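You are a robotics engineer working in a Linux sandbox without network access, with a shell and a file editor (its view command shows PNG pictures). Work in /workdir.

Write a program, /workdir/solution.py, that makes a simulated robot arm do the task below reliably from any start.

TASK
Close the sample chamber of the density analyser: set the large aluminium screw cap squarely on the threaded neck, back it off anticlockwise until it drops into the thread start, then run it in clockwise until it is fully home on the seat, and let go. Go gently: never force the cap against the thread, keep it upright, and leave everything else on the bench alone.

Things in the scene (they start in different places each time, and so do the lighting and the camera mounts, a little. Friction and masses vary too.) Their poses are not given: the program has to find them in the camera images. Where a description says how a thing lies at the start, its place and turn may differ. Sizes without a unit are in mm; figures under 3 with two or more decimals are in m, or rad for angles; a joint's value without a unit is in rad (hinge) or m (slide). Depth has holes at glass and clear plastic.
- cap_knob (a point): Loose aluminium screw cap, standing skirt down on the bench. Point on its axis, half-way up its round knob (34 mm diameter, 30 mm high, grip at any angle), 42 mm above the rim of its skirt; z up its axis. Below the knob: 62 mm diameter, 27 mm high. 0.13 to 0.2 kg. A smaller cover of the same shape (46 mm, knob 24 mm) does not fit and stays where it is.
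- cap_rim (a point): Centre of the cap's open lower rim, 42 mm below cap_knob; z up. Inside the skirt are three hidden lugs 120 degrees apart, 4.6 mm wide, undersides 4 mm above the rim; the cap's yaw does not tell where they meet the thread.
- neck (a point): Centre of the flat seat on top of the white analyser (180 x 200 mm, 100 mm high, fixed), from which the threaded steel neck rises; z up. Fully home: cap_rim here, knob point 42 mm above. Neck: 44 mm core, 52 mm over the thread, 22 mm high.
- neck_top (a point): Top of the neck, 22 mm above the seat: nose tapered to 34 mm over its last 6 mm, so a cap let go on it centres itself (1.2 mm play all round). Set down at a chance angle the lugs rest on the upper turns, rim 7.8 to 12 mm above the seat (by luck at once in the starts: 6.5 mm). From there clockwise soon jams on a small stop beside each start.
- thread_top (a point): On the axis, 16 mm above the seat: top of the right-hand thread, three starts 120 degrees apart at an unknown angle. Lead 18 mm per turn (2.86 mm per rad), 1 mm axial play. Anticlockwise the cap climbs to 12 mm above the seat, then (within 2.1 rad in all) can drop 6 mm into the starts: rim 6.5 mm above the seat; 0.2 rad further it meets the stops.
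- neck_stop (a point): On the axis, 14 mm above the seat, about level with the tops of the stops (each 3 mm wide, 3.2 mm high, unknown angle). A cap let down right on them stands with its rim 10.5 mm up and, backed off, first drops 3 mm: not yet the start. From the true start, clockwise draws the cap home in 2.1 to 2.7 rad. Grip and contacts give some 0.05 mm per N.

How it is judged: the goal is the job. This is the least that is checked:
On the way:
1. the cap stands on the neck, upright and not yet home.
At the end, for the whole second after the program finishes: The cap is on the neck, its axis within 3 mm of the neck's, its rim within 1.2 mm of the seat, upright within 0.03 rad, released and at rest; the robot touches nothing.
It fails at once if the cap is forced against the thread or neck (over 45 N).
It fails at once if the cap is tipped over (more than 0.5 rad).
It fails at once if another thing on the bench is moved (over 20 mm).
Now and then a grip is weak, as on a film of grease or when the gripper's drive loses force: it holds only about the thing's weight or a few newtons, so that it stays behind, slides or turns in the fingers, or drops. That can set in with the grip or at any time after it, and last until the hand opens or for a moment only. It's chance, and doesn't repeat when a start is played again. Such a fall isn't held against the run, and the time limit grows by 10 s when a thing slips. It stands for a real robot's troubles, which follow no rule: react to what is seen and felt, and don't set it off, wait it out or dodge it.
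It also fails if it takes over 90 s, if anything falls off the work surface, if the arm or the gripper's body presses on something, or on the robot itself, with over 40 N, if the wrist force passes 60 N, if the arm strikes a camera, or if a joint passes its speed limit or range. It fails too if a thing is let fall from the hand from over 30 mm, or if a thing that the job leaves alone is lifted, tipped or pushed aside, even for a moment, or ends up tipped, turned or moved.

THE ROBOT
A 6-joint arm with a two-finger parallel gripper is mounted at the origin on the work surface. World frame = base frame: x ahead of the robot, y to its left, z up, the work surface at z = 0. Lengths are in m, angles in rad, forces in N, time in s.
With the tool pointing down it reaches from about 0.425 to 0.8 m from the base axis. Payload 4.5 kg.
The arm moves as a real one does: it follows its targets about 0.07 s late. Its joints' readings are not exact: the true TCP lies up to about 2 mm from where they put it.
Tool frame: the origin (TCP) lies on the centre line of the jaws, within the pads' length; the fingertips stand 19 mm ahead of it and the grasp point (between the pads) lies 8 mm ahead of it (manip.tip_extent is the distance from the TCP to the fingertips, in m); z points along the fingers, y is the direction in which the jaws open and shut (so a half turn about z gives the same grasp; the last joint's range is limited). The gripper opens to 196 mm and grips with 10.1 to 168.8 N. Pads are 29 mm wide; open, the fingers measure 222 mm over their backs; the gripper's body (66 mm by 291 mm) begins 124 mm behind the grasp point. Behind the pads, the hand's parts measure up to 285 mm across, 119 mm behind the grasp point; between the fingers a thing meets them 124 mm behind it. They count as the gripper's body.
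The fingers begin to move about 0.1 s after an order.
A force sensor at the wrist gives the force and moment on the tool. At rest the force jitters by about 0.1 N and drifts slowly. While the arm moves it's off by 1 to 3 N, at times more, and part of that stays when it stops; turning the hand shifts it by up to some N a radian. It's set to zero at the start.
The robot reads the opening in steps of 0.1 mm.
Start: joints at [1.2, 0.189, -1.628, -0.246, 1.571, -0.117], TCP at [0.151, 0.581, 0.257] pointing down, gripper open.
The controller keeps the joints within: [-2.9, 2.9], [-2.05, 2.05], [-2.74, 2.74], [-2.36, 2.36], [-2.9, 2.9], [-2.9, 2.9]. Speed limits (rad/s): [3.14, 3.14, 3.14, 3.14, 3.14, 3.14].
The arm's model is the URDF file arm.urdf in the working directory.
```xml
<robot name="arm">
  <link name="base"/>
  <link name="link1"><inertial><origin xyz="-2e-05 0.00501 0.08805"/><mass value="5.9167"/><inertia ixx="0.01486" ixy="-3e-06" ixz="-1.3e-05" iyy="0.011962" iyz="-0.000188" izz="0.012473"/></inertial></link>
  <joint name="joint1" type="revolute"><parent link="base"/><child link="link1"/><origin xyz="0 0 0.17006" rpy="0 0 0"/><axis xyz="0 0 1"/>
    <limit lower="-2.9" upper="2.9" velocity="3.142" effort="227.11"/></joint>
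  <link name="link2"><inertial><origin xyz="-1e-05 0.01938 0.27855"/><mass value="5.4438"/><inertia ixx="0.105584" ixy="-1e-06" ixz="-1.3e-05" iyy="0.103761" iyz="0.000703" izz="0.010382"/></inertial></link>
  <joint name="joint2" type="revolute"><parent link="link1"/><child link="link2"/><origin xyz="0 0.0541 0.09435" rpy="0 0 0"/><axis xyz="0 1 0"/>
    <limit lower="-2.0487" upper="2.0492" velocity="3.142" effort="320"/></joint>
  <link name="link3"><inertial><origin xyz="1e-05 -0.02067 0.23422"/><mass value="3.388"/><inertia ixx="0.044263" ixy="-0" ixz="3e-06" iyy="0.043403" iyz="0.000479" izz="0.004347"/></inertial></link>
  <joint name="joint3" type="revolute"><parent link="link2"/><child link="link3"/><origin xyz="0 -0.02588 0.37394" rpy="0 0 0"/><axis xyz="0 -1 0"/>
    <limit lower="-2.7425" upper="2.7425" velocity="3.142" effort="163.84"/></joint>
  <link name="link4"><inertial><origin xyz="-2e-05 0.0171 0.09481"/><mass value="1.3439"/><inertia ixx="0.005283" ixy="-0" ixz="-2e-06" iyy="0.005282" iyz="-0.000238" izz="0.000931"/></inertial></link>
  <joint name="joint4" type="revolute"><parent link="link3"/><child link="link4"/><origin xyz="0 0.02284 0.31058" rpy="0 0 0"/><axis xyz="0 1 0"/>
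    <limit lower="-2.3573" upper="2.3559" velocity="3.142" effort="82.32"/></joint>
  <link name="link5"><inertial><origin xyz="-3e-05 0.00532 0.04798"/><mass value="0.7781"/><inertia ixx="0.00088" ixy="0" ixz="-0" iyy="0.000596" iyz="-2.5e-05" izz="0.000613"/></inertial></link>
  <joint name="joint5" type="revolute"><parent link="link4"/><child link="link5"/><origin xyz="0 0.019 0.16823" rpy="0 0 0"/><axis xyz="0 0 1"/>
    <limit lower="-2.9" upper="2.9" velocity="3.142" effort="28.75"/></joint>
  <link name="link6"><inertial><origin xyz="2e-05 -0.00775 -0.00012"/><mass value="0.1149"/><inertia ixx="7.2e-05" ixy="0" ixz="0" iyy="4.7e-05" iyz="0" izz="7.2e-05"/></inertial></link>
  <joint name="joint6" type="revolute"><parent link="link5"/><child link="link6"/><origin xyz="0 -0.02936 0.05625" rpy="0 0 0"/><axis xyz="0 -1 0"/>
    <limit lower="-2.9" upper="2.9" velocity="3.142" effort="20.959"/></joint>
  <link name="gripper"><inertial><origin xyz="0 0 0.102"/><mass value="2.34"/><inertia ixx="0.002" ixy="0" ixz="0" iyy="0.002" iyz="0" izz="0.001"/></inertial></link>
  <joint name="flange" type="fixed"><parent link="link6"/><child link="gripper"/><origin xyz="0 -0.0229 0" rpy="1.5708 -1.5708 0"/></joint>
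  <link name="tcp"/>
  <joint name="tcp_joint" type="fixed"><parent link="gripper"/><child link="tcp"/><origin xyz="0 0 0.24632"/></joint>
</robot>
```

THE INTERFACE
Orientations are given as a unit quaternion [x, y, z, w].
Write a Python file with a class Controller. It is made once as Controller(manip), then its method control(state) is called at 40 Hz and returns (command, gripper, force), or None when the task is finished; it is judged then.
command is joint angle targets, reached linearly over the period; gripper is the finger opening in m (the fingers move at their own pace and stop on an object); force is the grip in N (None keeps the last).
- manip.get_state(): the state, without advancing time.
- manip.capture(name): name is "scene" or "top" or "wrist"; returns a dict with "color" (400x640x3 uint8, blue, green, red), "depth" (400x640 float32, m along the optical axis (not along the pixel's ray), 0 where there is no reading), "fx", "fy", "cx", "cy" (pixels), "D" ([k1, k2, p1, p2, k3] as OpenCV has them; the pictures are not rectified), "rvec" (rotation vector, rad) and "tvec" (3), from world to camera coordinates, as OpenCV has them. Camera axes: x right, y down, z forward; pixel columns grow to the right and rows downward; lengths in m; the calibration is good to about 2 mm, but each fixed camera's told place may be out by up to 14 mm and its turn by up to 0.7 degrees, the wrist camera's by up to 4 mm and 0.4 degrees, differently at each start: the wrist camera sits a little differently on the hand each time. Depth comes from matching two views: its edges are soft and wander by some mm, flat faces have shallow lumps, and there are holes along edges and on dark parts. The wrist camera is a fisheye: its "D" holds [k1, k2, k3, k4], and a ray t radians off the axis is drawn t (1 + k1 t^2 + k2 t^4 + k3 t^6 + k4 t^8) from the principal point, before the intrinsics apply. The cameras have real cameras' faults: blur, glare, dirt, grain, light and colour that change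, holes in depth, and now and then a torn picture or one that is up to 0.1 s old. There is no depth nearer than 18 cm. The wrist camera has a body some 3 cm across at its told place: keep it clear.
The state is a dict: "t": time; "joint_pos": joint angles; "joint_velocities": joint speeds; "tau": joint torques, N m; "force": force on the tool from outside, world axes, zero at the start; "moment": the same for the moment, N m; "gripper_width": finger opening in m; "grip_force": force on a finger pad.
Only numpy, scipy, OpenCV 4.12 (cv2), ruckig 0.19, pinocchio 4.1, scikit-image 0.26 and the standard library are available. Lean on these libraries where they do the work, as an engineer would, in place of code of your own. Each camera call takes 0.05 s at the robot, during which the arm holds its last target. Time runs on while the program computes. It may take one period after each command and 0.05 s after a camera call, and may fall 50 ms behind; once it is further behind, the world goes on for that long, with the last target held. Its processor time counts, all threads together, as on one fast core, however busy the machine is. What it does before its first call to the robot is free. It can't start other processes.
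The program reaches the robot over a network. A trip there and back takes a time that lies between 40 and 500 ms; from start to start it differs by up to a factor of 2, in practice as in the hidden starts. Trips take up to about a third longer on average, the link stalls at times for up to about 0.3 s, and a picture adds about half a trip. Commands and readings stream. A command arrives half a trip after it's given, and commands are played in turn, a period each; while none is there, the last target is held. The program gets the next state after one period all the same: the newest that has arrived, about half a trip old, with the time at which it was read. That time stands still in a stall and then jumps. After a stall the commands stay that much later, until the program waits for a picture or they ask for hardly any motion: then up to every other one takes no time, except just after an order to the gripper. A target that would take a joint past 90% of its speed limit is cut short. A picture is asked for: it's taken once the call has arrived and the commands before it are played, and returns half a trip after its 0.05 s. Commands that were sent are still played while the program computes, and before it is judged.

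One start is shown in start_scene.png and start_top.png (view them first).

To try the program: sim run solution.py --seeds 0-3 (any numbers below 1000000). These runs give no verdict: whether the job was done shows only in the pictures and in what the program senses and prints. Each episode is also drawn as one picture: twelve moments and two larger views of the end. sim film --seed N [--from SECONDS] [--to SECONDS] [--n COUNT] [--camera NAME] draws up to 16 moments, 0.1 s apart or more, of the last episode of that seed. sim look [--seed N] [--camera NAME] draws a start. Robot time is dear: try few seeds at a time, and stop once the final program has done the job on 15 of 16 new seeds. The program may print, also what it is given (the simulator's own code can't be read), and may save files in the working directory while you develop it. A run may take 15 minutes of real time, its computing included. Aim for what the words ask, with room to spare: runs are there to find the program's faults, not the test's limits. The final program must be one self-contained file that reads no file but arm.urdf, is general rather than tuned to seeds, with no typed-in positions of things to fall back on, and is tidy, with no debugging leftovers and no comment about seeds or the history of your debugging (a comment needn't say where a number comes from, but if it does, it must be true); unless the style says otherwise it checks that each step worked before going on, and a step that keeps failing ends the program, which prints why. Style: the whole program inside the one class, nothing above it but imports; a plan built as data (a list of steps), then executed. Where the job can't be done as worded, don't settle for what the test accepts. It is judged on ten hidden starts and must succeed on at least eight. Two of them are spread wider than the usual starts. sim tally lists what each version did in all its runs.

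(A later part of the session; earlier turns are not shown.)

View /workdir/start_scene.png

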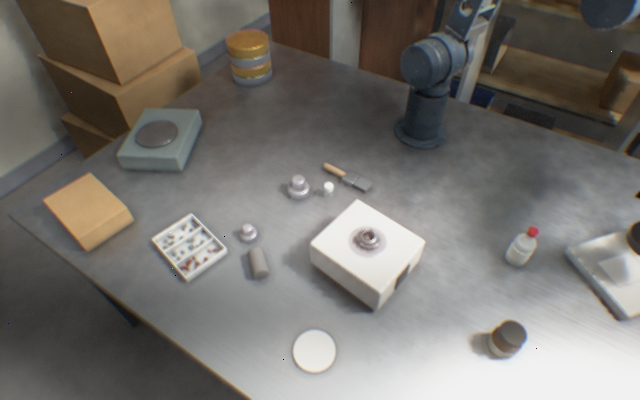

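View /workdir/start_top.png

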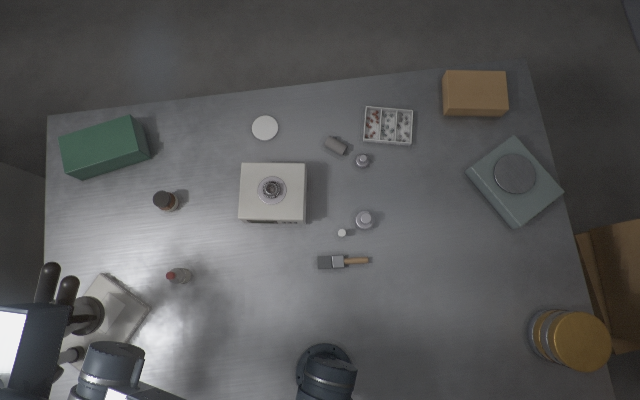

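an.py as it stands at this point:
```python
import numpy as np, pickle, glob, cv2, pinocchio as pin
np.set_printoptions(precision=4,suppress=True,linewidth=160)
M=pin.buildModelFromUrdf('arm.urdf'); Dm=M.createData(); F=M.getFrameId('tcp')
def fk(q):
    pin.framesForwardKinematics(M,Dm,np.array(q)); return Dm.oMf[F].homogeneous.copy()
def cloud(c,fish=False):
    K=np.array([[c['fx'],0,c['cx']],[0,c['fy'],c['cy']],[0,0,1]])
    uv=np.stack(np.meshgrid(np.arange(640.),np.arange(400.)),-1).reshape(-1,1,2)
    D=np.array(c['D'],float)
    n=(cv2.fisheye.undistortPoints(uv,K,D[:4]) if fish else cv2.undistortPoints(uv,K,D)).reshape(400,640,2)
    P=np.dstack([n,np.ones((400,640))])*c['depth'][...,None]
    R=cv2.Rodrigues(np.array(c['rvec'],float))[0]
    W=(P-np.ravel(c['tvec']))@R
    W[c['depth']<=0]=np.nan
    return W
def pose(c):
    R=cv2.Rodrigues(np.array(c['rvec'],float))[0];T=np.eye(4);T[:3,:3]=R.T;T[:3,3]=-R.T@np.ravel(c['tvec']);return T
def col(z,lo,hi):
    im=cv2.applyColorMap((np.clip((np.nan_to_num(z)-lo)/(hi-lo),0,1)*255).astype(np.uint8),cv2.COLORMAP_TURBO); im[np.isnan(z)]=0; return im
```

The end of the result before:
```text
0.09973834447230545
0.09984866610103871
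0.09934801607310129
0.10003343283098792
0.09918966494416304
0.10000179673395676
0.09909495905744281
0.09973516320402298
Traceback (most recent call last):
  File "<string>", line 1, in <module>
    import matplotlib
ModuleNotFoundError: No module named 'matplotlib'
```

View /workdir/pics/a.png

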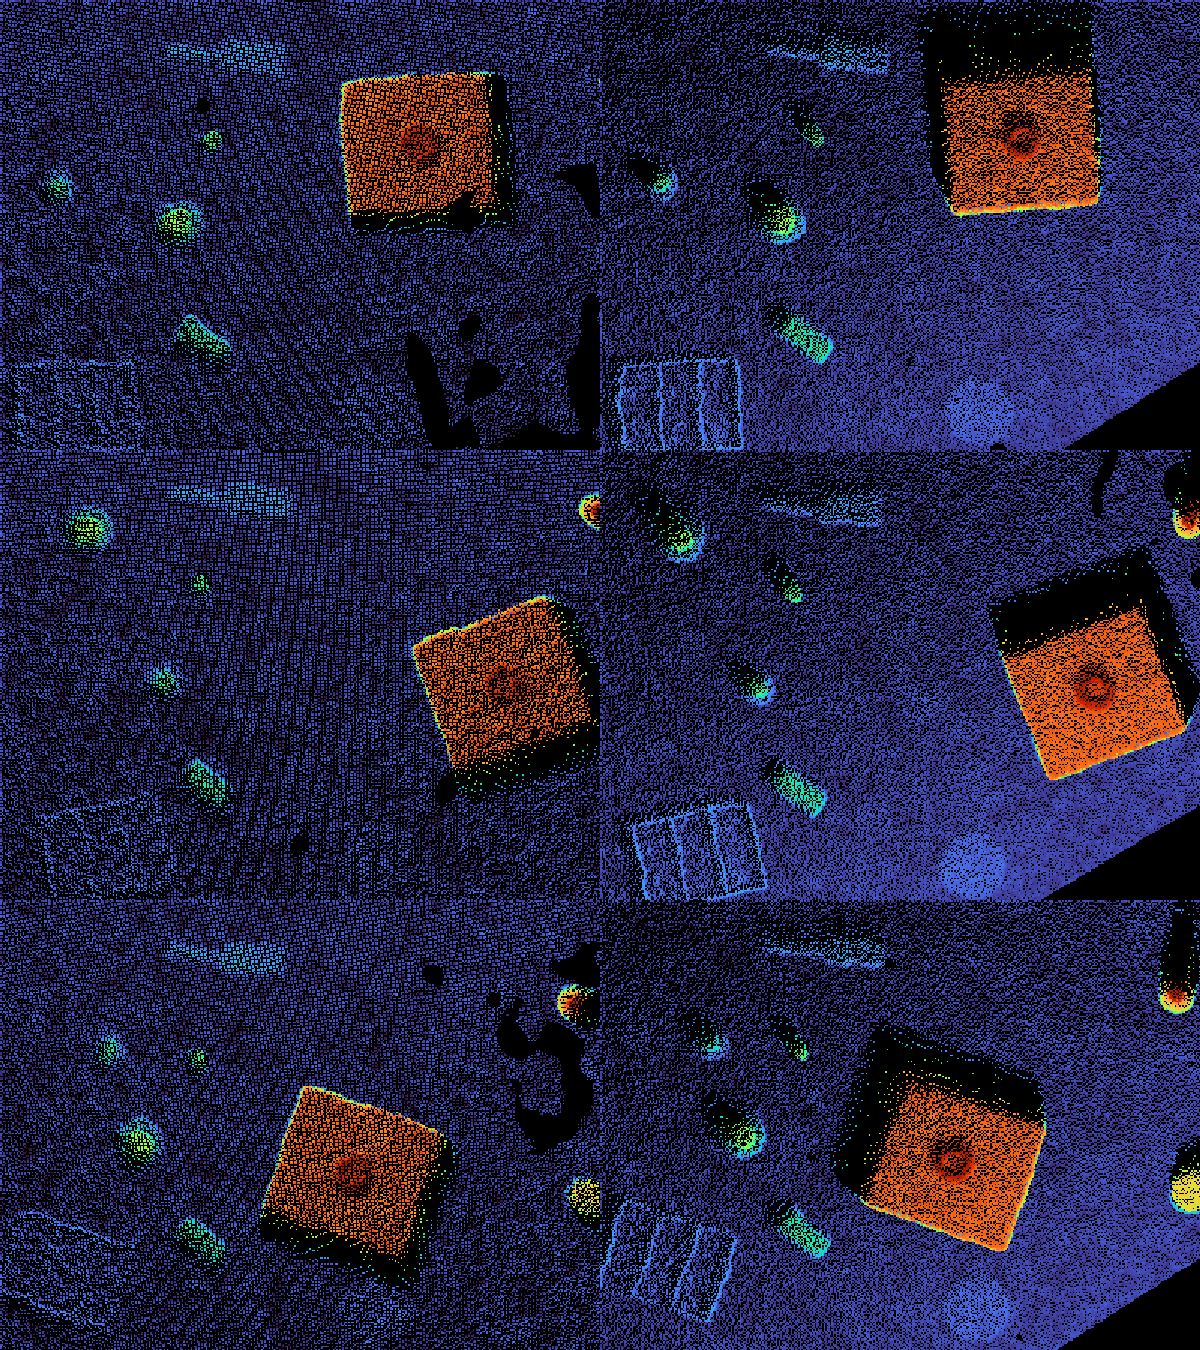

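```bash
cd /workdir; cat > a3.py <<'E'
from an import *
rows=[]
for f in sorted(glob.glob('data/s_*')):
    d=pickle.load(open(f,'rb'))
    H=np.full((200,350),np.nan)
    for n in['top','scene','wrist']:
        P=cloud(d[n][0],n=='wrist').reshape(-1,3);P=P[np.isfinite(P[:,0])];P=P[P[:,2]<.45]
        i=((.9-P[:,0])/.005).astype(int);j=((.9-P[:,1])/.005).astype(int);k=(i>=0)&(i<200)&(j>=0)&(j<350)
        np.fmax.at(H,(i[k],j[k]),P[k,2])
    im=cv2.resize(col(H,0,.45),None,fx=2,fy=2,interpolation=0);cv2.circle(im,(int((.9-.581)/.0025),int((.9-.151)/.0025)),5,(255,255,255),-1);rows.append(im)
    print(np.nanmax(H[100:135,50:120]))
cv2.imwrite('pics/a.png',np.vstack([np.hstack(rows[:2]),np.hstack(rows[2:])]))
E
python3 a3.py; ls pics
```

View /workdir/pics/a.png

```text
0.44992510887582815
0.44958475384478636
0.44995677802111816
0.4499353665606392
a.png
look_1.png
look_2.png
look_3.png
look_4.png
```

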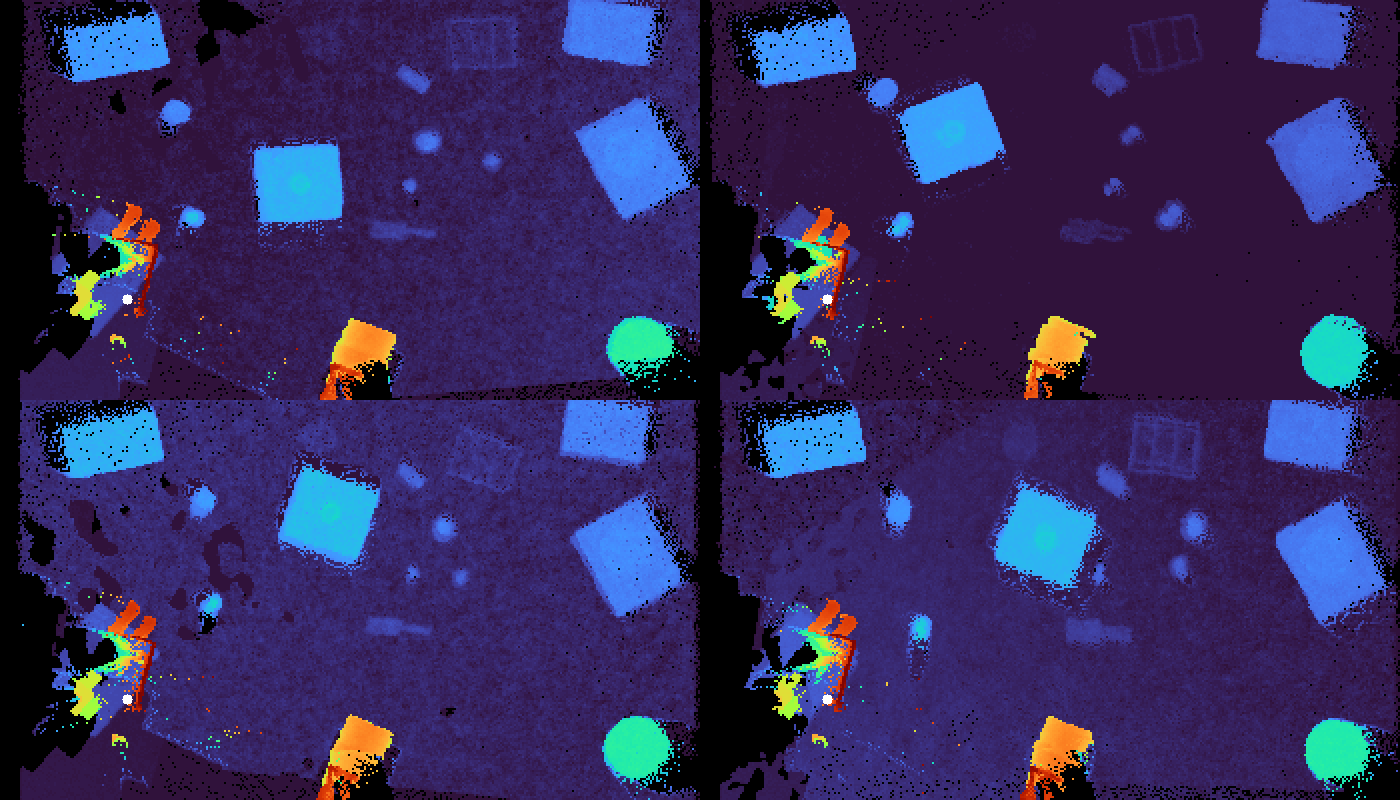

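```bash
cd /workdir; cat > a3.py <<'E'
from an import *
d=pickle.load(open(sorted(glob.glob('data/s_*'))[2],'rb'))
T=fk(d['st']['joint_pos'])
Ps=[]
for n in['top','scene','wrist']:
    P=cloud(d[n][0],n=='wrist').reshape(-1,3);Ps.append(P[np.isfinite(P[:,0])])
ims=[]
for lo,hi in[(.1,.2),(.2,.26),(.26,.31),(.31,.36),(.36,.42),(.42,.6)]:
    im=np.zeros((450,450,3),np.uint8)
    px=lambda x,y:(int((.8-y)*1000),int((.45-x)*1000))
    for P,c in zip(Ps,[(255,255,0),(0,255,0),(0,0,255)]):
        for p in P[(P[:,2]>lo)&(P[:,2]<hi)&(P[:,1]>.35)]: cv2.circle(im,px(*p[:2]),1,c,-1)
    for w,l in[(.033,.1455),(.0145,.111)]:
        cv2.polylines(im,[np.array([px(*(T@[a*w,b*l,0,1])[:2]) for a,b in[(1,1),(1,-1),(-1,-1),(-1,1)]])],True,(255,255,255))
    cv2.putText(im,str((lo,hi)),(5,440),0,.6,(255,255,255));ims.append(im)
cv2.imwrite('pics/a.png',np.vstack([np.hstack(ims[:3]),np.hstack(ims[3:])]))
cv2.imwrite('pics/b.png',np.hstack([cv2.resize(d['top'][0]['color'][200:,:200],None,fx=3,fy=3),cv2.resize(d['scene'][0]['color'],None,fx=1.5,fy=1.5)]))
E
python3 a3.py; sim film --seed 2 --n 2
```

View /workdir/pics/a.png

View /workdir/pics/b.png

```text
picture: /workdir/pics/part_0_2.png
```

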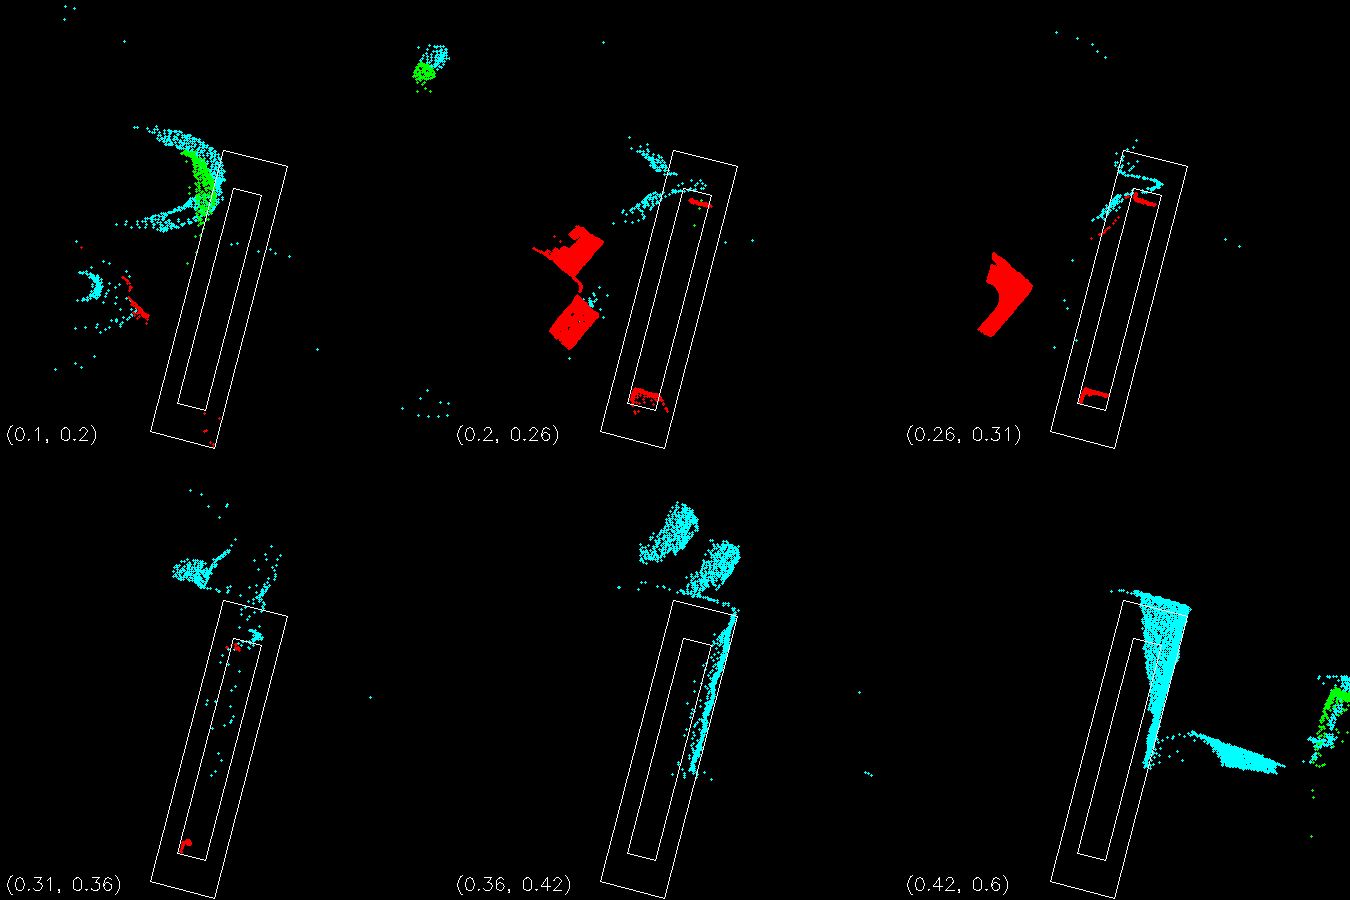

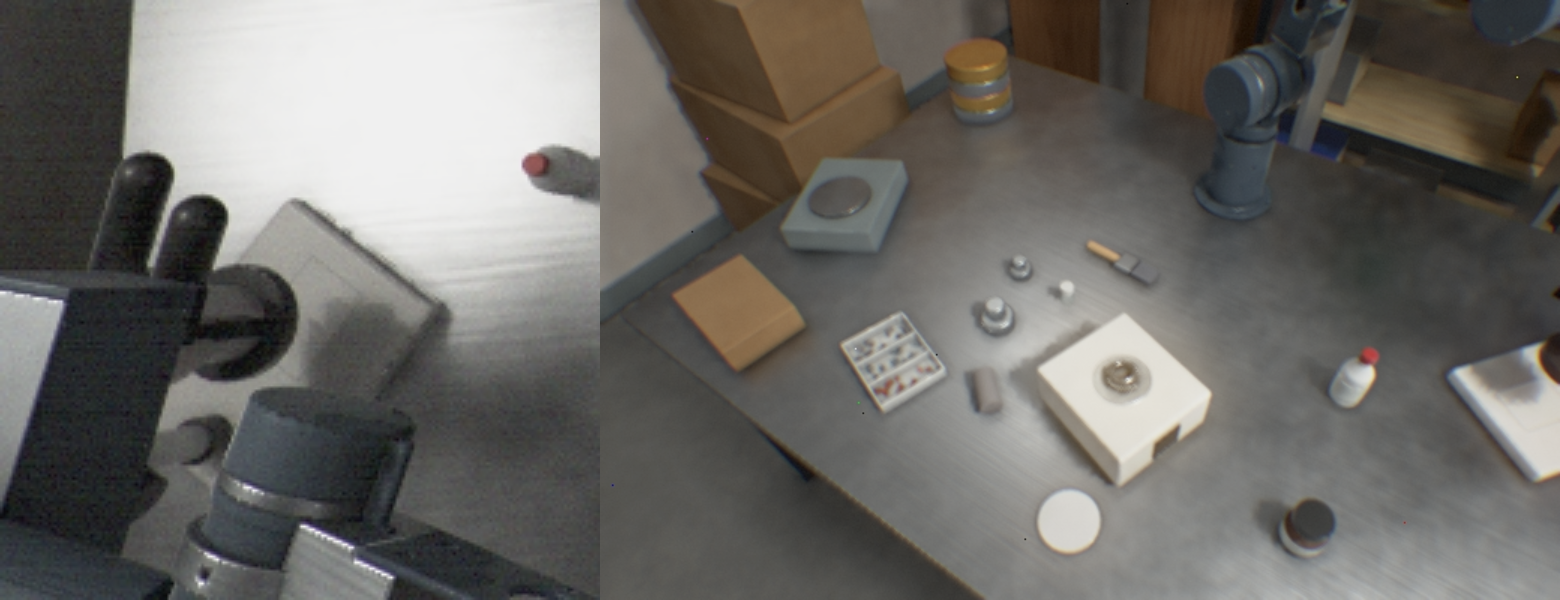

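```bash
cd /workdir; cat > core.py <<'E'
import cv2
import numpy as np
import pinocchio as pin
import ruckig
import pickle,time
from scipy.optimize import least_squares
from scipy.spatial.transform import Rotation


class Controller:
    DT = 0.025
    CAP = [(0, .057), (.017, .057), (.017, .027), (.031, .027), (.031, 0), (.042, 0)]
    NECK = [(0, .010), (.012, .010), (.012, .022), (.017, .022), (.026, .012), (.026, 0), (.075, 0)]
    def __init__(self, manip):
        self.manip = manip
        self.model = pin.buildModelFromUrdf("arm.urdf")
        self.data = self.model.createData()
        self.tcp = self.model.getFrameId("tcp")
        self.rays = {}
        self.run = self.execute()
        self.log=[];self.pics=[]
    def control(self, state):
        self.state = state
        c= next(self.run, None)
        if c is None: pickle.dump((self.log,self.pics),open('data/v_%d.pkl'%time.time_ns(),'wb'))
        else: self.log.append((state,c))
        return c
    def pose_of(self, q):
        pin.framesForwardKinematics(self.model, self.data, np.asarray(q))
        return np.append(self.data.oMf[self.tcp].translation, q[5])
    def joints_for(self, pose):
        q = self.q.copy(); q[5] = pose[3]
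        for _ in range(20):
            jac = pin.computeFrameJacobian(self.model, self.data, q, self.tcp, pin.LOCAL_WORLD_ALIGNED)
            frame = pin.updateFramePlacement(self.model, self.data, self.tcp)
            error = np.append(pose[:3] - frame.translation, np.cross(frame.rotation[:, 2], [0, 0, -1])[:2])
            if np.abs(error).max() < 1e-6: break
            q[:5] += np.linalg.solve(jac[:5, :5], error)
        return q
    def go(self,pose):
        self.pose=np.array(pose); self.q=self.joints_for(self.pose)
        yield self.q,self.opening,self.grip
    def hold(self,s):
        for _ in range(round(s/self.DT)): yield from self.go(self.pose)
    def move(self,goal,speed=.4):
        polar=lambda p:[np.arctan2(p[1],p[0]),np.hypot(p[0],p[1]),p[2],p[3]]
        a=ruckig.InputParameter(4); a.current_position=polar(self.pose); a.target_position=polar(goal)
        v=np.array([speed/.6,speed,speed,2.2]); a.max_velocity=v; a.max_acceleration=v*3; a.max_jerk=v*20
        a.synchronization=ruckig.Synchronization.Phase
        tr=ruckig.Trajectory(4); ruckig.Ruckig(4).calculate(a,tr)
        for t in np.arange(0,tr.duration,self.DT)+self.DT:
            az,r,z,s=tr.at_time(min(t,tr.duration))[0]
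            yield from self.go([r*np.cos(az),r*np.sin(az),z,s])
    def cloud(self,name):
        s=self.manip.capture(name); self.pics.append((name,s,self.state))
        if name not in self.rays:
            K=np.array([[s['fx'],0,s['cx']],[0,s['fy'],s['cy']],[0,0,1]])
            h,w=s['depth'].shape
            uv=np.stack(np.meshgrid(np.arange(w,dtype=float),np.arange(h,dtype=float)),-1).reshape(-1,1,2)
            und=cv2.fisheye.undistortPoints if name=='wrist' else cv2.undistortPoints
            self.rays[name]=np.c_[und(uv,K,np.array(s['D'],float)).reshape(-1,2),np.ones(h*w)]
        d=s['depth'].ravel();k=d>0
        R=cv2.Rodrigues(np.array(s['rvec'],float))[0];e=-R.T@np.ravel(s['tvec'])
        return (self.rays[name][k]*d[k,None])@R+e,e
    def level(self,P,e):
        r=np.hypot(P[:,0],P[:,1]);P=P[(r>.25)&(r<.95)&(P[:,0]>0)]
        S=P[::7];co=np.zeros(3);A=np.c_[S[:,:2],np.ones(len(S))]
        for tol in(.04,.015,.008,.005,.005):
            k=abs(A@co-S[:,2])<tol;co=np.linalg.lstsq(A[k],S[k,2],rcond=None)[0]
        R=Rotation.align_vectors([[0,0,1]],[[-co[0],-co[1],1]])[0]
        P=R.apply(P-e)+e;P[:,2]-=np.median((R.apply(S[k]-e)+e)[:,2]);return P
    def search(self,P,prof,lo,hi):
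        c=.003;n=(320,640);o=np.array([0,-.96])
        ij=((P[:,:2]-o)/c).astype(int);idx=np.ravel_multi_index(ij.T,n,mode='clip')
        w=np.bincount(idx,minlength=n[0]*n[1]).reshape(n).astype(float);H=np.bincount(idx,P[:,2],n[0]*n[1]).reshape(n)/np.maximum(w,1);w=np.minimum(w,1)
        pr=np.array(prof);m=int(pr[-1,0]/c);r=np.hypot(*np.mgrid[-m:m+1,-m:m+1])*c
        K=(r<=pr[-1,0]).astype(float);T=cv2.GaussianBlur(np.interp(r,*pr.T),(0,0),1)*K
        f=lambda a,k:cv2.filter2D(a,-1,k,borderType=cv2.BORDER_CONSTANT)
        N=f(w,K);N1=np.maximum(N,1);base=(f(H,K)-f(w,T))/N1
        cost=(f(H*H,K)-2*f(H,T)+f(w,T*T))/N1-base**2
        cost[(N<.3*K.sum())|(base<lo)|(base>hi)]=1
        out=[]
        for _ in range(3):
            i=np.unravel_index(cost.argmin(),n);out.append([*(o+(np.array(i)+.5)*c),base[i],np.sqrt(cost[i])]);cv2.circle(cost,(int(i[1]),int(i[0])),12,1,-1)
        return np.array(out)
    def execute(self):
        np.set_printoptions(precision=4,suppress=True)
        self.q=np.array(self.state['joint_pos']);self.pose=self.pose_of(self.q);self.opening=.196;self.grip=20
        P=self.level(*self.cloud('top'));self.cloud('scene')
        cap=self.search(P,self.CAP,-.008,.008);neck=self.search(P,self.NECK,.09,.11);print(cap,neck)
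        cap,neck=cap[0],neck[0]
        yield from self.move([*self.pose[:2],.47,self.pose[3]])
        yield from self.move([*(neck[:2]*.6/np.hypot(*neck[:2])),.47,self.pose[3]])
        for o,z in((neck,.18),(cap,.16)):
            yield from self.move([*self.pose[:2],max(self.pose[2],.2),self.pose[3]])
            for s in(-np.pi/2,0,np.pi/2):
                yield from self.move([*o[:2],z,s]);yield from self.hold(.3)
                self.cloud('wrist');self.cloud('wrist')
        yield from self.hold(.1)
E
sim run core.py --seeds 0-2
```

```text
seed 0: ran (17.23 s, 0.13 s of it while the program computed)
  peaks (forces smoothed over 0.04 s; joint_speed as a share of its limit): {'wrist_N': 5.01, 'joint_speed': 0.7}
  printed:
    [[ 0.5955 -0.3405  0.0013  0.0048]
     [ 0.7245 -0.1215 -0.0059  0.014 ]
     [ 0.7875 -0.5355 -0.0028  0.015 ]] [[0.5685 0.0345 0.0991 0.0034]
     [0.5985 0.0555 0.0988 0.0075]
     [0.5895 0.0045 0.0987 0.0081]]
seed 1: ran (16.51 s, 0.13 s of it while the program computed)
  peaks (forces smoothed over 0.04 s; joint_speed as a share of its limit): {'wrist_N': 3.18, 'joint_speed': 0.7}
  printed:
    [[ 0.3555 -0.2835  0.0017  0.0045]
     [ 0.6945 -0.1305 -0.0031  0.0118]
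     [ 0.3135 -0.0615 -0.008   0.0159]] [[0.5625 0.2715 0.0993 0.0034]
     [0.5775 0.3045 0.0991 0.0065]
     [0.5955 0.2565 0.0991 0.0075]]
seed 2: ran (16.88 s, 0.12 s of it while the program computed)
  peaks (forces smoothed over 0.04 s; joint_speed as a share of its limit): {'wrist_N': 3.32, 'joint_speed': 0.7}
  printed:
    [[ 0.5745 -0.2145  0.002   0.0052]
     [ 0.5265  0.6375 -0.0079  0.01  ]
     [ 0.5595  0.3225 -0.0074  0.01  ]] [[0.6165 0.0705 0.0994 0.0031]
     [0.6105 0.1065 0.0988 0.0078]
     [0.6375 0.0405 0.0988 0.0081]]
seed 0 drawn, picture: /workdir/pics/film_7_0.png
seed 1 drawn, picture: /workdir/pics/film_7_1.png
seed 2 drawn, picture: /workdir/pics/film_7_2.png
3 run
```

```bash
cd /workdir; cat > a4.py <<'E'
from an import *
rows=[]
for f in sorted(glob.glob('data/v_*')):
    log,pics=pickle.load(open(f,'rb'));w=[p for p in pics if p[0]=='wrist']
    r1=[];r2=[]
    for i in(0,1,4,6,7,10):
        c=w[i][1];z=cloud(c,True)[...,2]
        r1.append(c['color'][90:290,200:440]);r2.append(col(z,*((.09,.13) if i<6 else (-.005,.065)))[90:290,200:440])
    rows+=[np.hstack(r1),np.hstack(r2)]
cv2.imwrite('pics/a.png',np.vstack(rows))
E
python3 a4.py
```

View /workdir/pics/a.png

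View /workdir/pics/film_7_0.png

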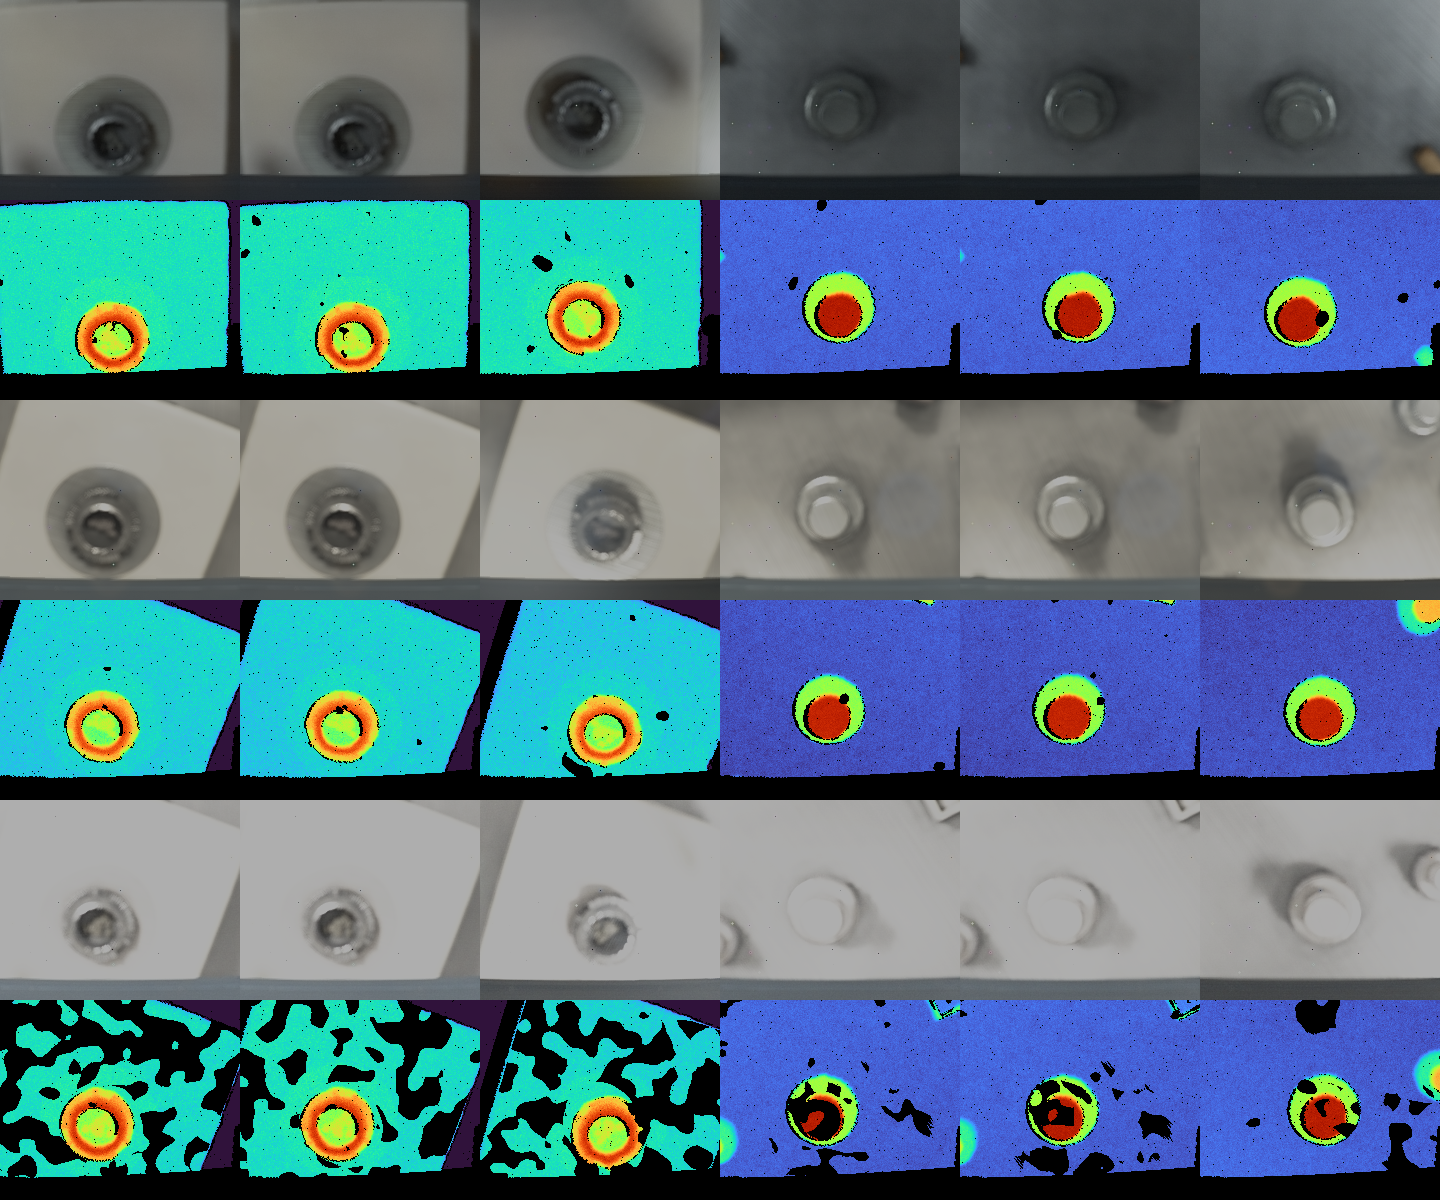

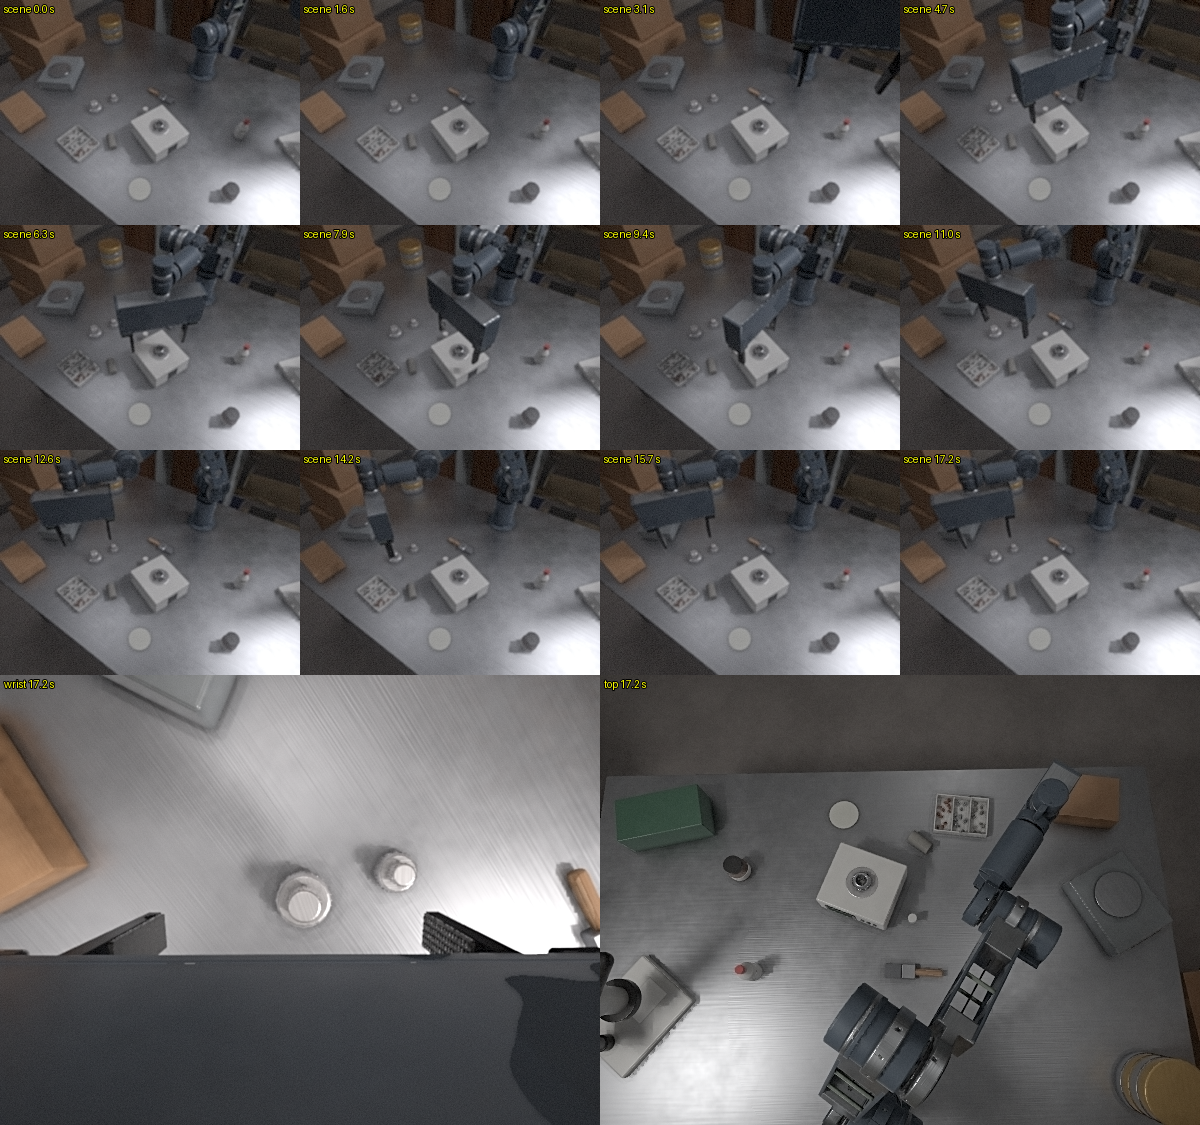

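```bash
cd /workdir; cat > a5.py <<'E'
from an import *
from scipy.optimize import least_squares
import time
CAP = [(0, .057), (.017, .057), (.017, .027), (.031, .027), (.031, 0), (.042, 0)]
NECK = [(0, .010), (.013, .010), (.013, .022), (.017, .022),(.022,.016), (.026, .014), (.026, 0), (.042, 0)]
def dist(P,c,prof):
    rz=np.c_[np.hypot(*(P[:,:2]-c[:2]).T),P[:,2]-c[2]];a=np.array(prof[:-1]);d=np.diff(prof,axis=0)
    o=rz[:,None]-a;t=np.clip((o*d).sum(2)/(d*d).sum(1),0,1)
    return np.linalg.norm(o-t[...,None]*d,axis=2).min(1)
def fit(P,c,prof):
    for sc in(.004,.001):
        Q=P[np.hypot(*(P[:,:2]-c[:2]).T)<.04];Q=Q[::max(1,len(Q)//2500)]
        c=least_squares(lambda c:dist(Q,c,prof),c,loss='soft_l1',f_scale=sc,x_scale=.001,max_nfev=25,ftol=1e-4).x
    return c,np.mean(dist(Q,c,prof)<.002),Q
im=np.zeros((800,1200,3),np.uint8)
for f in sorted(glob.glob('data/v_*')):
    log,pics=pickle.load(open(f,'rb'));w=[p for p in pics if p[0]=='wrist'];cs=[]
    for i,(n,c,st) in enumerate(w):
        P=cloud(c,True).reshape(-1,3);P=P[np.isfinite(P[:,0])];p=fk(st['joint_pos'])[:3,3]
        t=time.time();x,s,Q=fit(P,np.array([*p[:2],.1 if i<6 else 0]),NECK if i<6 else CAP);cs.append(x);print(i,(x-[*p[:2],0])*1000,round(s,2),round(time.time()-t,3))
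        for r,z in zip(np.hypot(*(Q[:,:2]-x[:2]).T),Q[:,2]-x[2]):
            cv2.circle(im,(int(r*12000)+(0 if i<6 else 600),int(760-z*12000)),0,(255,255,255))
    cs=np.array(cs)
    for o in(0,6):
        a,b,c=[cs[o+k:o+k+2].mean(0) for k in(0,2,4)];m=(a+c)/2;e=(c-m)[:2];print('check',(b-m)[:2]*1000,np.array([-e[1],e[0]])*1000)
cv2.imwrite('pics/a.png',im)
for st,c in log[::12]:
    q=st['joint_pos'];tau=st['tau']-pin.computeGeneralizedGravity(M,Dm,q);J=pin.computeFrameJacobian(M,Dm,q,F,pin.LOCAL_WORLD_ALIGNED)
    print('%.2f'%st['t'],(fk(q)[:3,3]-fk(c[0])[:3,3])*1000,'%.3f %.4f'%(q[5],q[5]-c[0][5]),st['force'].round(2),st['moment'].round(3),-np.linalg.solve(J.T,tau)[[0,1,2,5]].round(2))
print(np.diff([s['t'] for s,c in log[:120]]))
E
python3 a5.py
```

View /workdir/pics/a.png

```text
0 [  4.9933  -9.5618 103.3285] 0.88 0.071
1 [  4.9928  -9.6695 103.3316] 0.86 0.066
2 [  2.1453  -5.4971 103.2743] 0.87 0.057
3 [  2.0204  -5.4041 103.3353] 0.87 0.053
4 [  6.649   -2.159  103.2968] 0.86 0.048
5 [  6.4616  -2.4233 103.3286] 0.88 0.056
6 [ 3.8747 -5.2982  3.1057] 0.97 0.046
7 [ 4.0163 -5.4763  3.0941] 0.97 0.039
8 [ 6.6138 -1.0857  3.0251] 0.97 0.042
9 [ 5.9347 -1.3531  3.0699] 0.96 0.045
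10 [10.1901 -3.8603  3.0202] 0.97 0.064
11 [10.0349 -3.5628  3.0672] 0.97 0.044
check [-3.7617  0.5463] [-3.7179  0.6744]
check [-0.9061  3.211 ] [-0.6709  2.896 ]
0 [ -6.1061  -2.4376 101.6954] 0.87 0.051
1 [ -6.3556  -2.2573 101.6719] 0.88 0.047
2 [-12.2659  -0.4651 101.7313] 0.88 0.071
3 [-12.0708  -0.1007 101.6824] 0.88 0.069
4 [-10.1206   5.89   101.643 ] 0.86 0.059
5 [-10.0009   5.8974 101.6961] 0.87 0.059
6 [-3.4793 -1.9835  1.479 ] 0.97 0.058
7 [-3.141 -1.68   1.469] 0.97 0.043
8 [-7.9154  2.6105  1.4763] 0.96 0.039
9 [-8.1912  2.157   1.4247] 0.97 0.039
10 [-4.468   7.3631  1.4145] 0.96 0.049
11 [-4.2805  7.2231  1.392 ] 0.97 0.043
check [-4.0784 -1.9779] [-4.199  -2.0007]
check [-4.2996 -0.4073] [-4.4103 -0.6682]
0 [ -9.5086  -0.3629 102.9796] 0.85 0.062
1 [ -9.7357  -0.4862 102.9807] 0.86 0.064
2 [-14.5469   2.3426 102.7406] 0.86 0.077
3 [-14.6629   2.4479 102.7051] 0.85 0.085
4 [-12.0432   7.3531 102.755 ] 0.85 0.066
5 [-12.1686   7.0227 102.6793] 0.86 0.069
6 [-8.5883  2.0383  2.8095] 0.96 0.053
7 [-8.9847  2.0323  2.8655] 0.96 0.059
8 [-11.2432   6.2546   2.7562] 0.96 0.051
9 [-11.5344   6.0004   2.6891] 0.97 0.052
10 [-6.9119  8.3086  2.6724] 0.97 0.066
11 [-6.7498  8.2373  2.7187] 0.96 0.058
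check [-3.7976 -1.0401] [-3.7544 -1.3615]
check [-3.5886  0.9828] [-3.2078  1.0155]
0.00 [ 0.0001  0.0002 -0.0209] -0.117 0.0000 [0. 0. 0.] [-0.    -0.001  0.   ] [-1.82 -7.08 -5.12  0.  ]
0.69 [ -0.1505  -0.3873 -33.9853] -0.117 0.0000 [-1.25  0.55 -3.38] [-0.006  0.013 -0.001] [  0.86   3.22 -31.62  -0.  ]
1.00 [ -0.0596  -0.1492 -79.5834] -0.117 0.0000 [ 0.29  0.67 -3.03] [0.021 0.011 0.001] [ -2.47  -9.52 -29.03  -0.02]
1.30 [  0.1368   0.3533 -25.9635] -0.117 0.0000 [-2.2  -0.19  2.59] [-0.019  0.009  0.001] [ -5.13 -19.8   -2.54  -0.01]
1.60 [-10.1646   2.6356   0.9061] -0.117 0.0000 [-0.74  0.87 -0.09] [0.025 0.062 0.008] [-11.26 -21.48 -21.46  -0.01]
1.90 [-59.5205  23.2168   0.0965] -0.117 0.0000 [-1.52  0.67 -0.08] [0.115 0.263 0.019] [-19.56 -15.46 -18.72  -0.01]
2.19 [-61.2517  38.8599  -0.0878] -0.117 0.0000 [-0.5   0.79 -0.49] [ 0.051 -0.064 -0.005] [-14.72 -14.8  -18.64  -0.  ]
2.50 [-49.7024  48.0146  -0.1362] -0.117 0.0000 [ 0.34 -0.04 -1.03] [ 0.043 -0.093 -0.001] [-18.2  -12.2  -20.04  -0.01]
2.80 [-39.1796  56.9288  -0.1757] -0.117 0.0000 [ 3.76 -0.37 -2.72] [ 0.004 -0.121 -0.007] [-21.02  -8.93 -21.41  -0.01]
3.10 [-27.095   63.5747  -0.215 ] -0.117 0.0000 [4.19 1.42 1.02] [-0.003 -0.141 -0.025] [-23.29  -5.03 -22.86  -0.01]
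3.40 [-13.6312  65.6679  -0.256 ] -0.117 0.0000 [ 1.32 -3.03  1.27] [-0.036 -0.145 -0.014] [-24.71  -0.53 -24.15  -0.  ]
3.70 [-1.3499 17.2607 -0.3044] -0.117 0.0000 [ 2.55 -6.03  0.46] [-0.391 -0.141 -0.05 ] [-25.16  -6.19 -25.05  -0.  ]
3.99 [ 1.5072 -0.0156 13.9764] -0.119 0.0712 [ 2.07 -1.49  1.73] [-0.065 -0.102 -0.05 ] [45.89  3.57 49.6  -0.61]
4.29 [ 7.3583  0.7302 63.2573] -0.371 0.3146 [ 1.5  -1.45  2.63] [-0.058 -0.11  -0.065] [36.63  7.97 42.97 -1.04]
4.59 [ 7.0813  0.8705 64.0637] -0.955 0.3247 [ 2.42 -0.7  -2.55] [-0.011 -0.068 -0.004] [11.73  5.91 12.49 -0.54]
4.90 [ 1.0987  0.6062 16.761 ] -1.478 0.0887 [ 0.21 -1.33 -2.33] [0.01  0.037 0.065] [-9.21  2.95 -2.83  0.25]
5.20 [0.1264 0.2465 0.3503] -1.570 0.0005 [-0.97 -0.33  0.02] [0.007 0.001 0.002] [-3.16  4.3   9.95 -0.26]
5.80 [ 0.0433 -0.0153  0.1741] -1.570 -0.0574 [-0.79 -0.1  -0.05] [0.002 0.008 0.035] [-7.3   2.52 15.03  0.63]
6.10 [ 0.0239 -0.0082  0.0599] -1.323 -0.3205 [0.56 1.   0.6 ] [ 0.014 -0.017  0.049] [-5.82  1.72 14.25  1.14]
6.40 [ 0.0264 -0.0071  0.061 ] -0.688 -0.3410 [ 1.   -0.8  -1.22] [-0.029 -0.064 -0.003] [-5.83  2.72 14.28  0.57]
6.69 [ 0.0271 -0.0076  0.0612] -0.128 -0.1211 [ 4.47 -2.12  0.52] [-0.073 -0.098 -0.093] [-5.68  4.2  14.26 -0.28]
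6.99 [ 0.0262 -0.0079  0.0599] -0.001 -0.0010 [ 2.26 -2.4   0.11] [-0.08  -0.083 -0.025] [-5.96  3.25 14.66  0.26]
7.60 [-0.0181 -0.0035  0.0061] 0.002 -0.0562 [ 2.02 -2.46 -0.05] [-0.08  -0.08  -0.013] [-6.8   2.77 14.74  0.51]
7.89 [-0.0358 -0.0023 -0.0964] 0.234 -0.3340 [ 3.02 -2.16  0.74] [-0.107 -0.097  0.009] [-6.11  1.63 14.17  1.18]
8.19 [-0.0355 -0.0024 -0.0965] 0.865 -0.3584 [ 0.84 -3.46  0.47] [-0.165 -0.058 -0.048] [-6.08  2.65 14.15  0.59]
8.49 [-0.0333 -0.0042 -0.0945] 1.444 -0.1202 [-0.7  -5.18  0.81] [-0.188 -0.013 -0.11 ] [-5.97  4.21 14.16 -0.28]
8.79 [-0.036  -0.0054 -0.0982] 1.570 -0.0005 [-0.52 -5.56 -0.11] [-0.184  0.01  -0.051] [-5.44  3.29 13.55  0.26]
9.40 [-0.0659  0.0352 -8.678 ] 1.571 -0.0000 [-0.8  -5.72  0.08] [-0.194 -0.009 -0.058] [  6.04   3.95 -21.11   0.28]
9.69 [-0.118   0.1274 -4.0168] 1.571 0.0009 [-0.36 -6.01  0.35] [-0.196  0.033 -0.061] [ 5.71  3.95 -7.83  0.29]
9.99 [-8.3011 21.1988  3.2879] 1.514 0.1992 [-2.51 -1.89 -0.95] [ 0.004  0.082 -0.099] [-26.31  10.19   8.19  -1.09]
10.30 [-10.3098  39.1771   5.1313] 1.017 0.3446 [ 1.05 -6.13  1.1 ] [-0.135 -0.065 -0.056] [-20.3    8.04   6.04  -0.65]
10.60 [-5.2049 41.5127  5.0655] 0.358 0.3457 [ 3.15 -5.54  0.03] [-0.143 -0.11  -0.037] [-18.74   9.44   5.9   -0.59]
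10.90 [ 0.5695 43.2265  5.2372] -0.302 0.3457 [ 4.43 -4.43 -0.81] [-0.067 -0.138 -0.025] [-19.19  11.89   2.14  -0.57]
11.20 [ 6.4156 42.4055  5.2988] -0.962 0.3324 [-0.54  1.07 -1.75] [-0.043 -0.121 -0.015] [-19.07  14.55   0.37  -0.58]
11.49 [ 2.3638 10.445   1.9671] -1.483 0.0861 [ 0.24 -1.59 -3.56] [-0.242 -0.004  0.045] [-14.87   5.34  -1.23   0.3 ]
11.80 [-0.0205 -0.1327  0.6172] -1.570 0.0006 [ 1.21 -0.1   0.01] [ 0.001 -0.07  -0.007] [-19.62  11.01   0.34  -0.28]
12.38 [-0.0156 -0.04    0.0113] -1.568 -0.0778 [ 0.79  0.13 -0.3 ] [-0.009 -0.062  0.035] [-21.99   7.55   0.35   0.73]
12.68 [0.0149 0.0172 0.0038] -1.293 -0.3455 [ 0.64 -1.79 -0.42] [-0.029 -0.064  0.044] [-22.32   7.13   0.36   1.11]
12.98 [0.0143 0.0161 0.0044] -0.651 -0.3539 [ 2.23 -3.66  0.61] [-0.085 -0.108 -0.023] [-21.93   7.78   0.36   0.59]
13.29 [0.0147 0.0158 0.0017] -0.090 -0.0875 [ 2.26 -4.18 -1.12] [-0.149 -0.094 -0.1  ] [-21.18   8.83   0.32  -0.3 ]
13.58 [0.0155 0.0159 0.0049] -0.001 -0.0007 [ 1.37 -3.73  0.01] [-0.124 -0.075 -0.035] [-21.82   8.09   0.32   0.26]
14.18 [0.0005 0.0003 0.0038] 0.005 -0.0752 [ 1.37 -3.83  0.21] [-0.137 -0.083 -0.008] [-22.41   7.92   0.33   0.67]
14.47 [0.035  0.0581 0.0053] 0.279 -0.3446 [ 1.33 -4.55  0.31] [-0.16  -0.068  0.002] [-22.75   7.4    0.33   1.09]
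14.78 [0.0335 0.0584 0.0025] 0.920 -0.3531 [ 0.11 -6.05  2.15] [-0.174 -0.013 -0.059] [-22.36   8.03   0.29   0.57]
15.08 [0.0338 0.0569 0.0035] 1.481 -0.0867 [-2.75 -4.17  0.15] [-0.174  0.049 -0.11 ] [-21.58   9.09   0.28  -0.31]
15.38 [0.0354 0.0595 0.0039] 1.571 -0.0003 [-2.01 -5.34 -0.05] [-0.183  0.05  -0.047] [-22.06   8.73   0.24   0.26]
[0.425  0.025  0.0167 0.0333 0.025  0.0167 0.0333 0.0167 0.0333 0.0167 0.0333 0.0167 0.0166 0.0084 0.05   0.0333 0.0167 0.0333 0.025  0.0167 0.025  0.0333
 0.0167 0.0333 0.025  0.025  0.025  0.025  0.0167 0.0333 0.025  0.025  0.025  0.0167 0.0333 0.025  0.025  0.0167 0.025  0.0333 0.025  0.025  0.025  0.025
 0.025  0.025  0.025  0.025  0.0167 0.0333 0.0167 0.0333 0.025  0.025  0.0167 0.0333 0.025  0.025  0.025  0.025  0.025  0.025  0.0083 0.0417 0.025  0.025
 0.025  0.025  0.025  0.025  0.025  0.0167 0.0333 0.025  0.025  0.025  0.0167 0.0333 0.025  0.0167 0.0333 0.025  0.0167 0.0333 0.025  0.025  0.025  0.025
 0.0167 0.025  0.0333 0.0167 0.0333 0.0083 0.0334 0.0333 0.025  0.025  0.0167 0.025  0.025  0.025  0.025  0.0333 0.0167 0.0333 0.0167 0.0333 0.025  0.0167
 0.025  0.0333 0.025  0.0167 0.025  0.0333 0.025  0.0167 0.0333]
```

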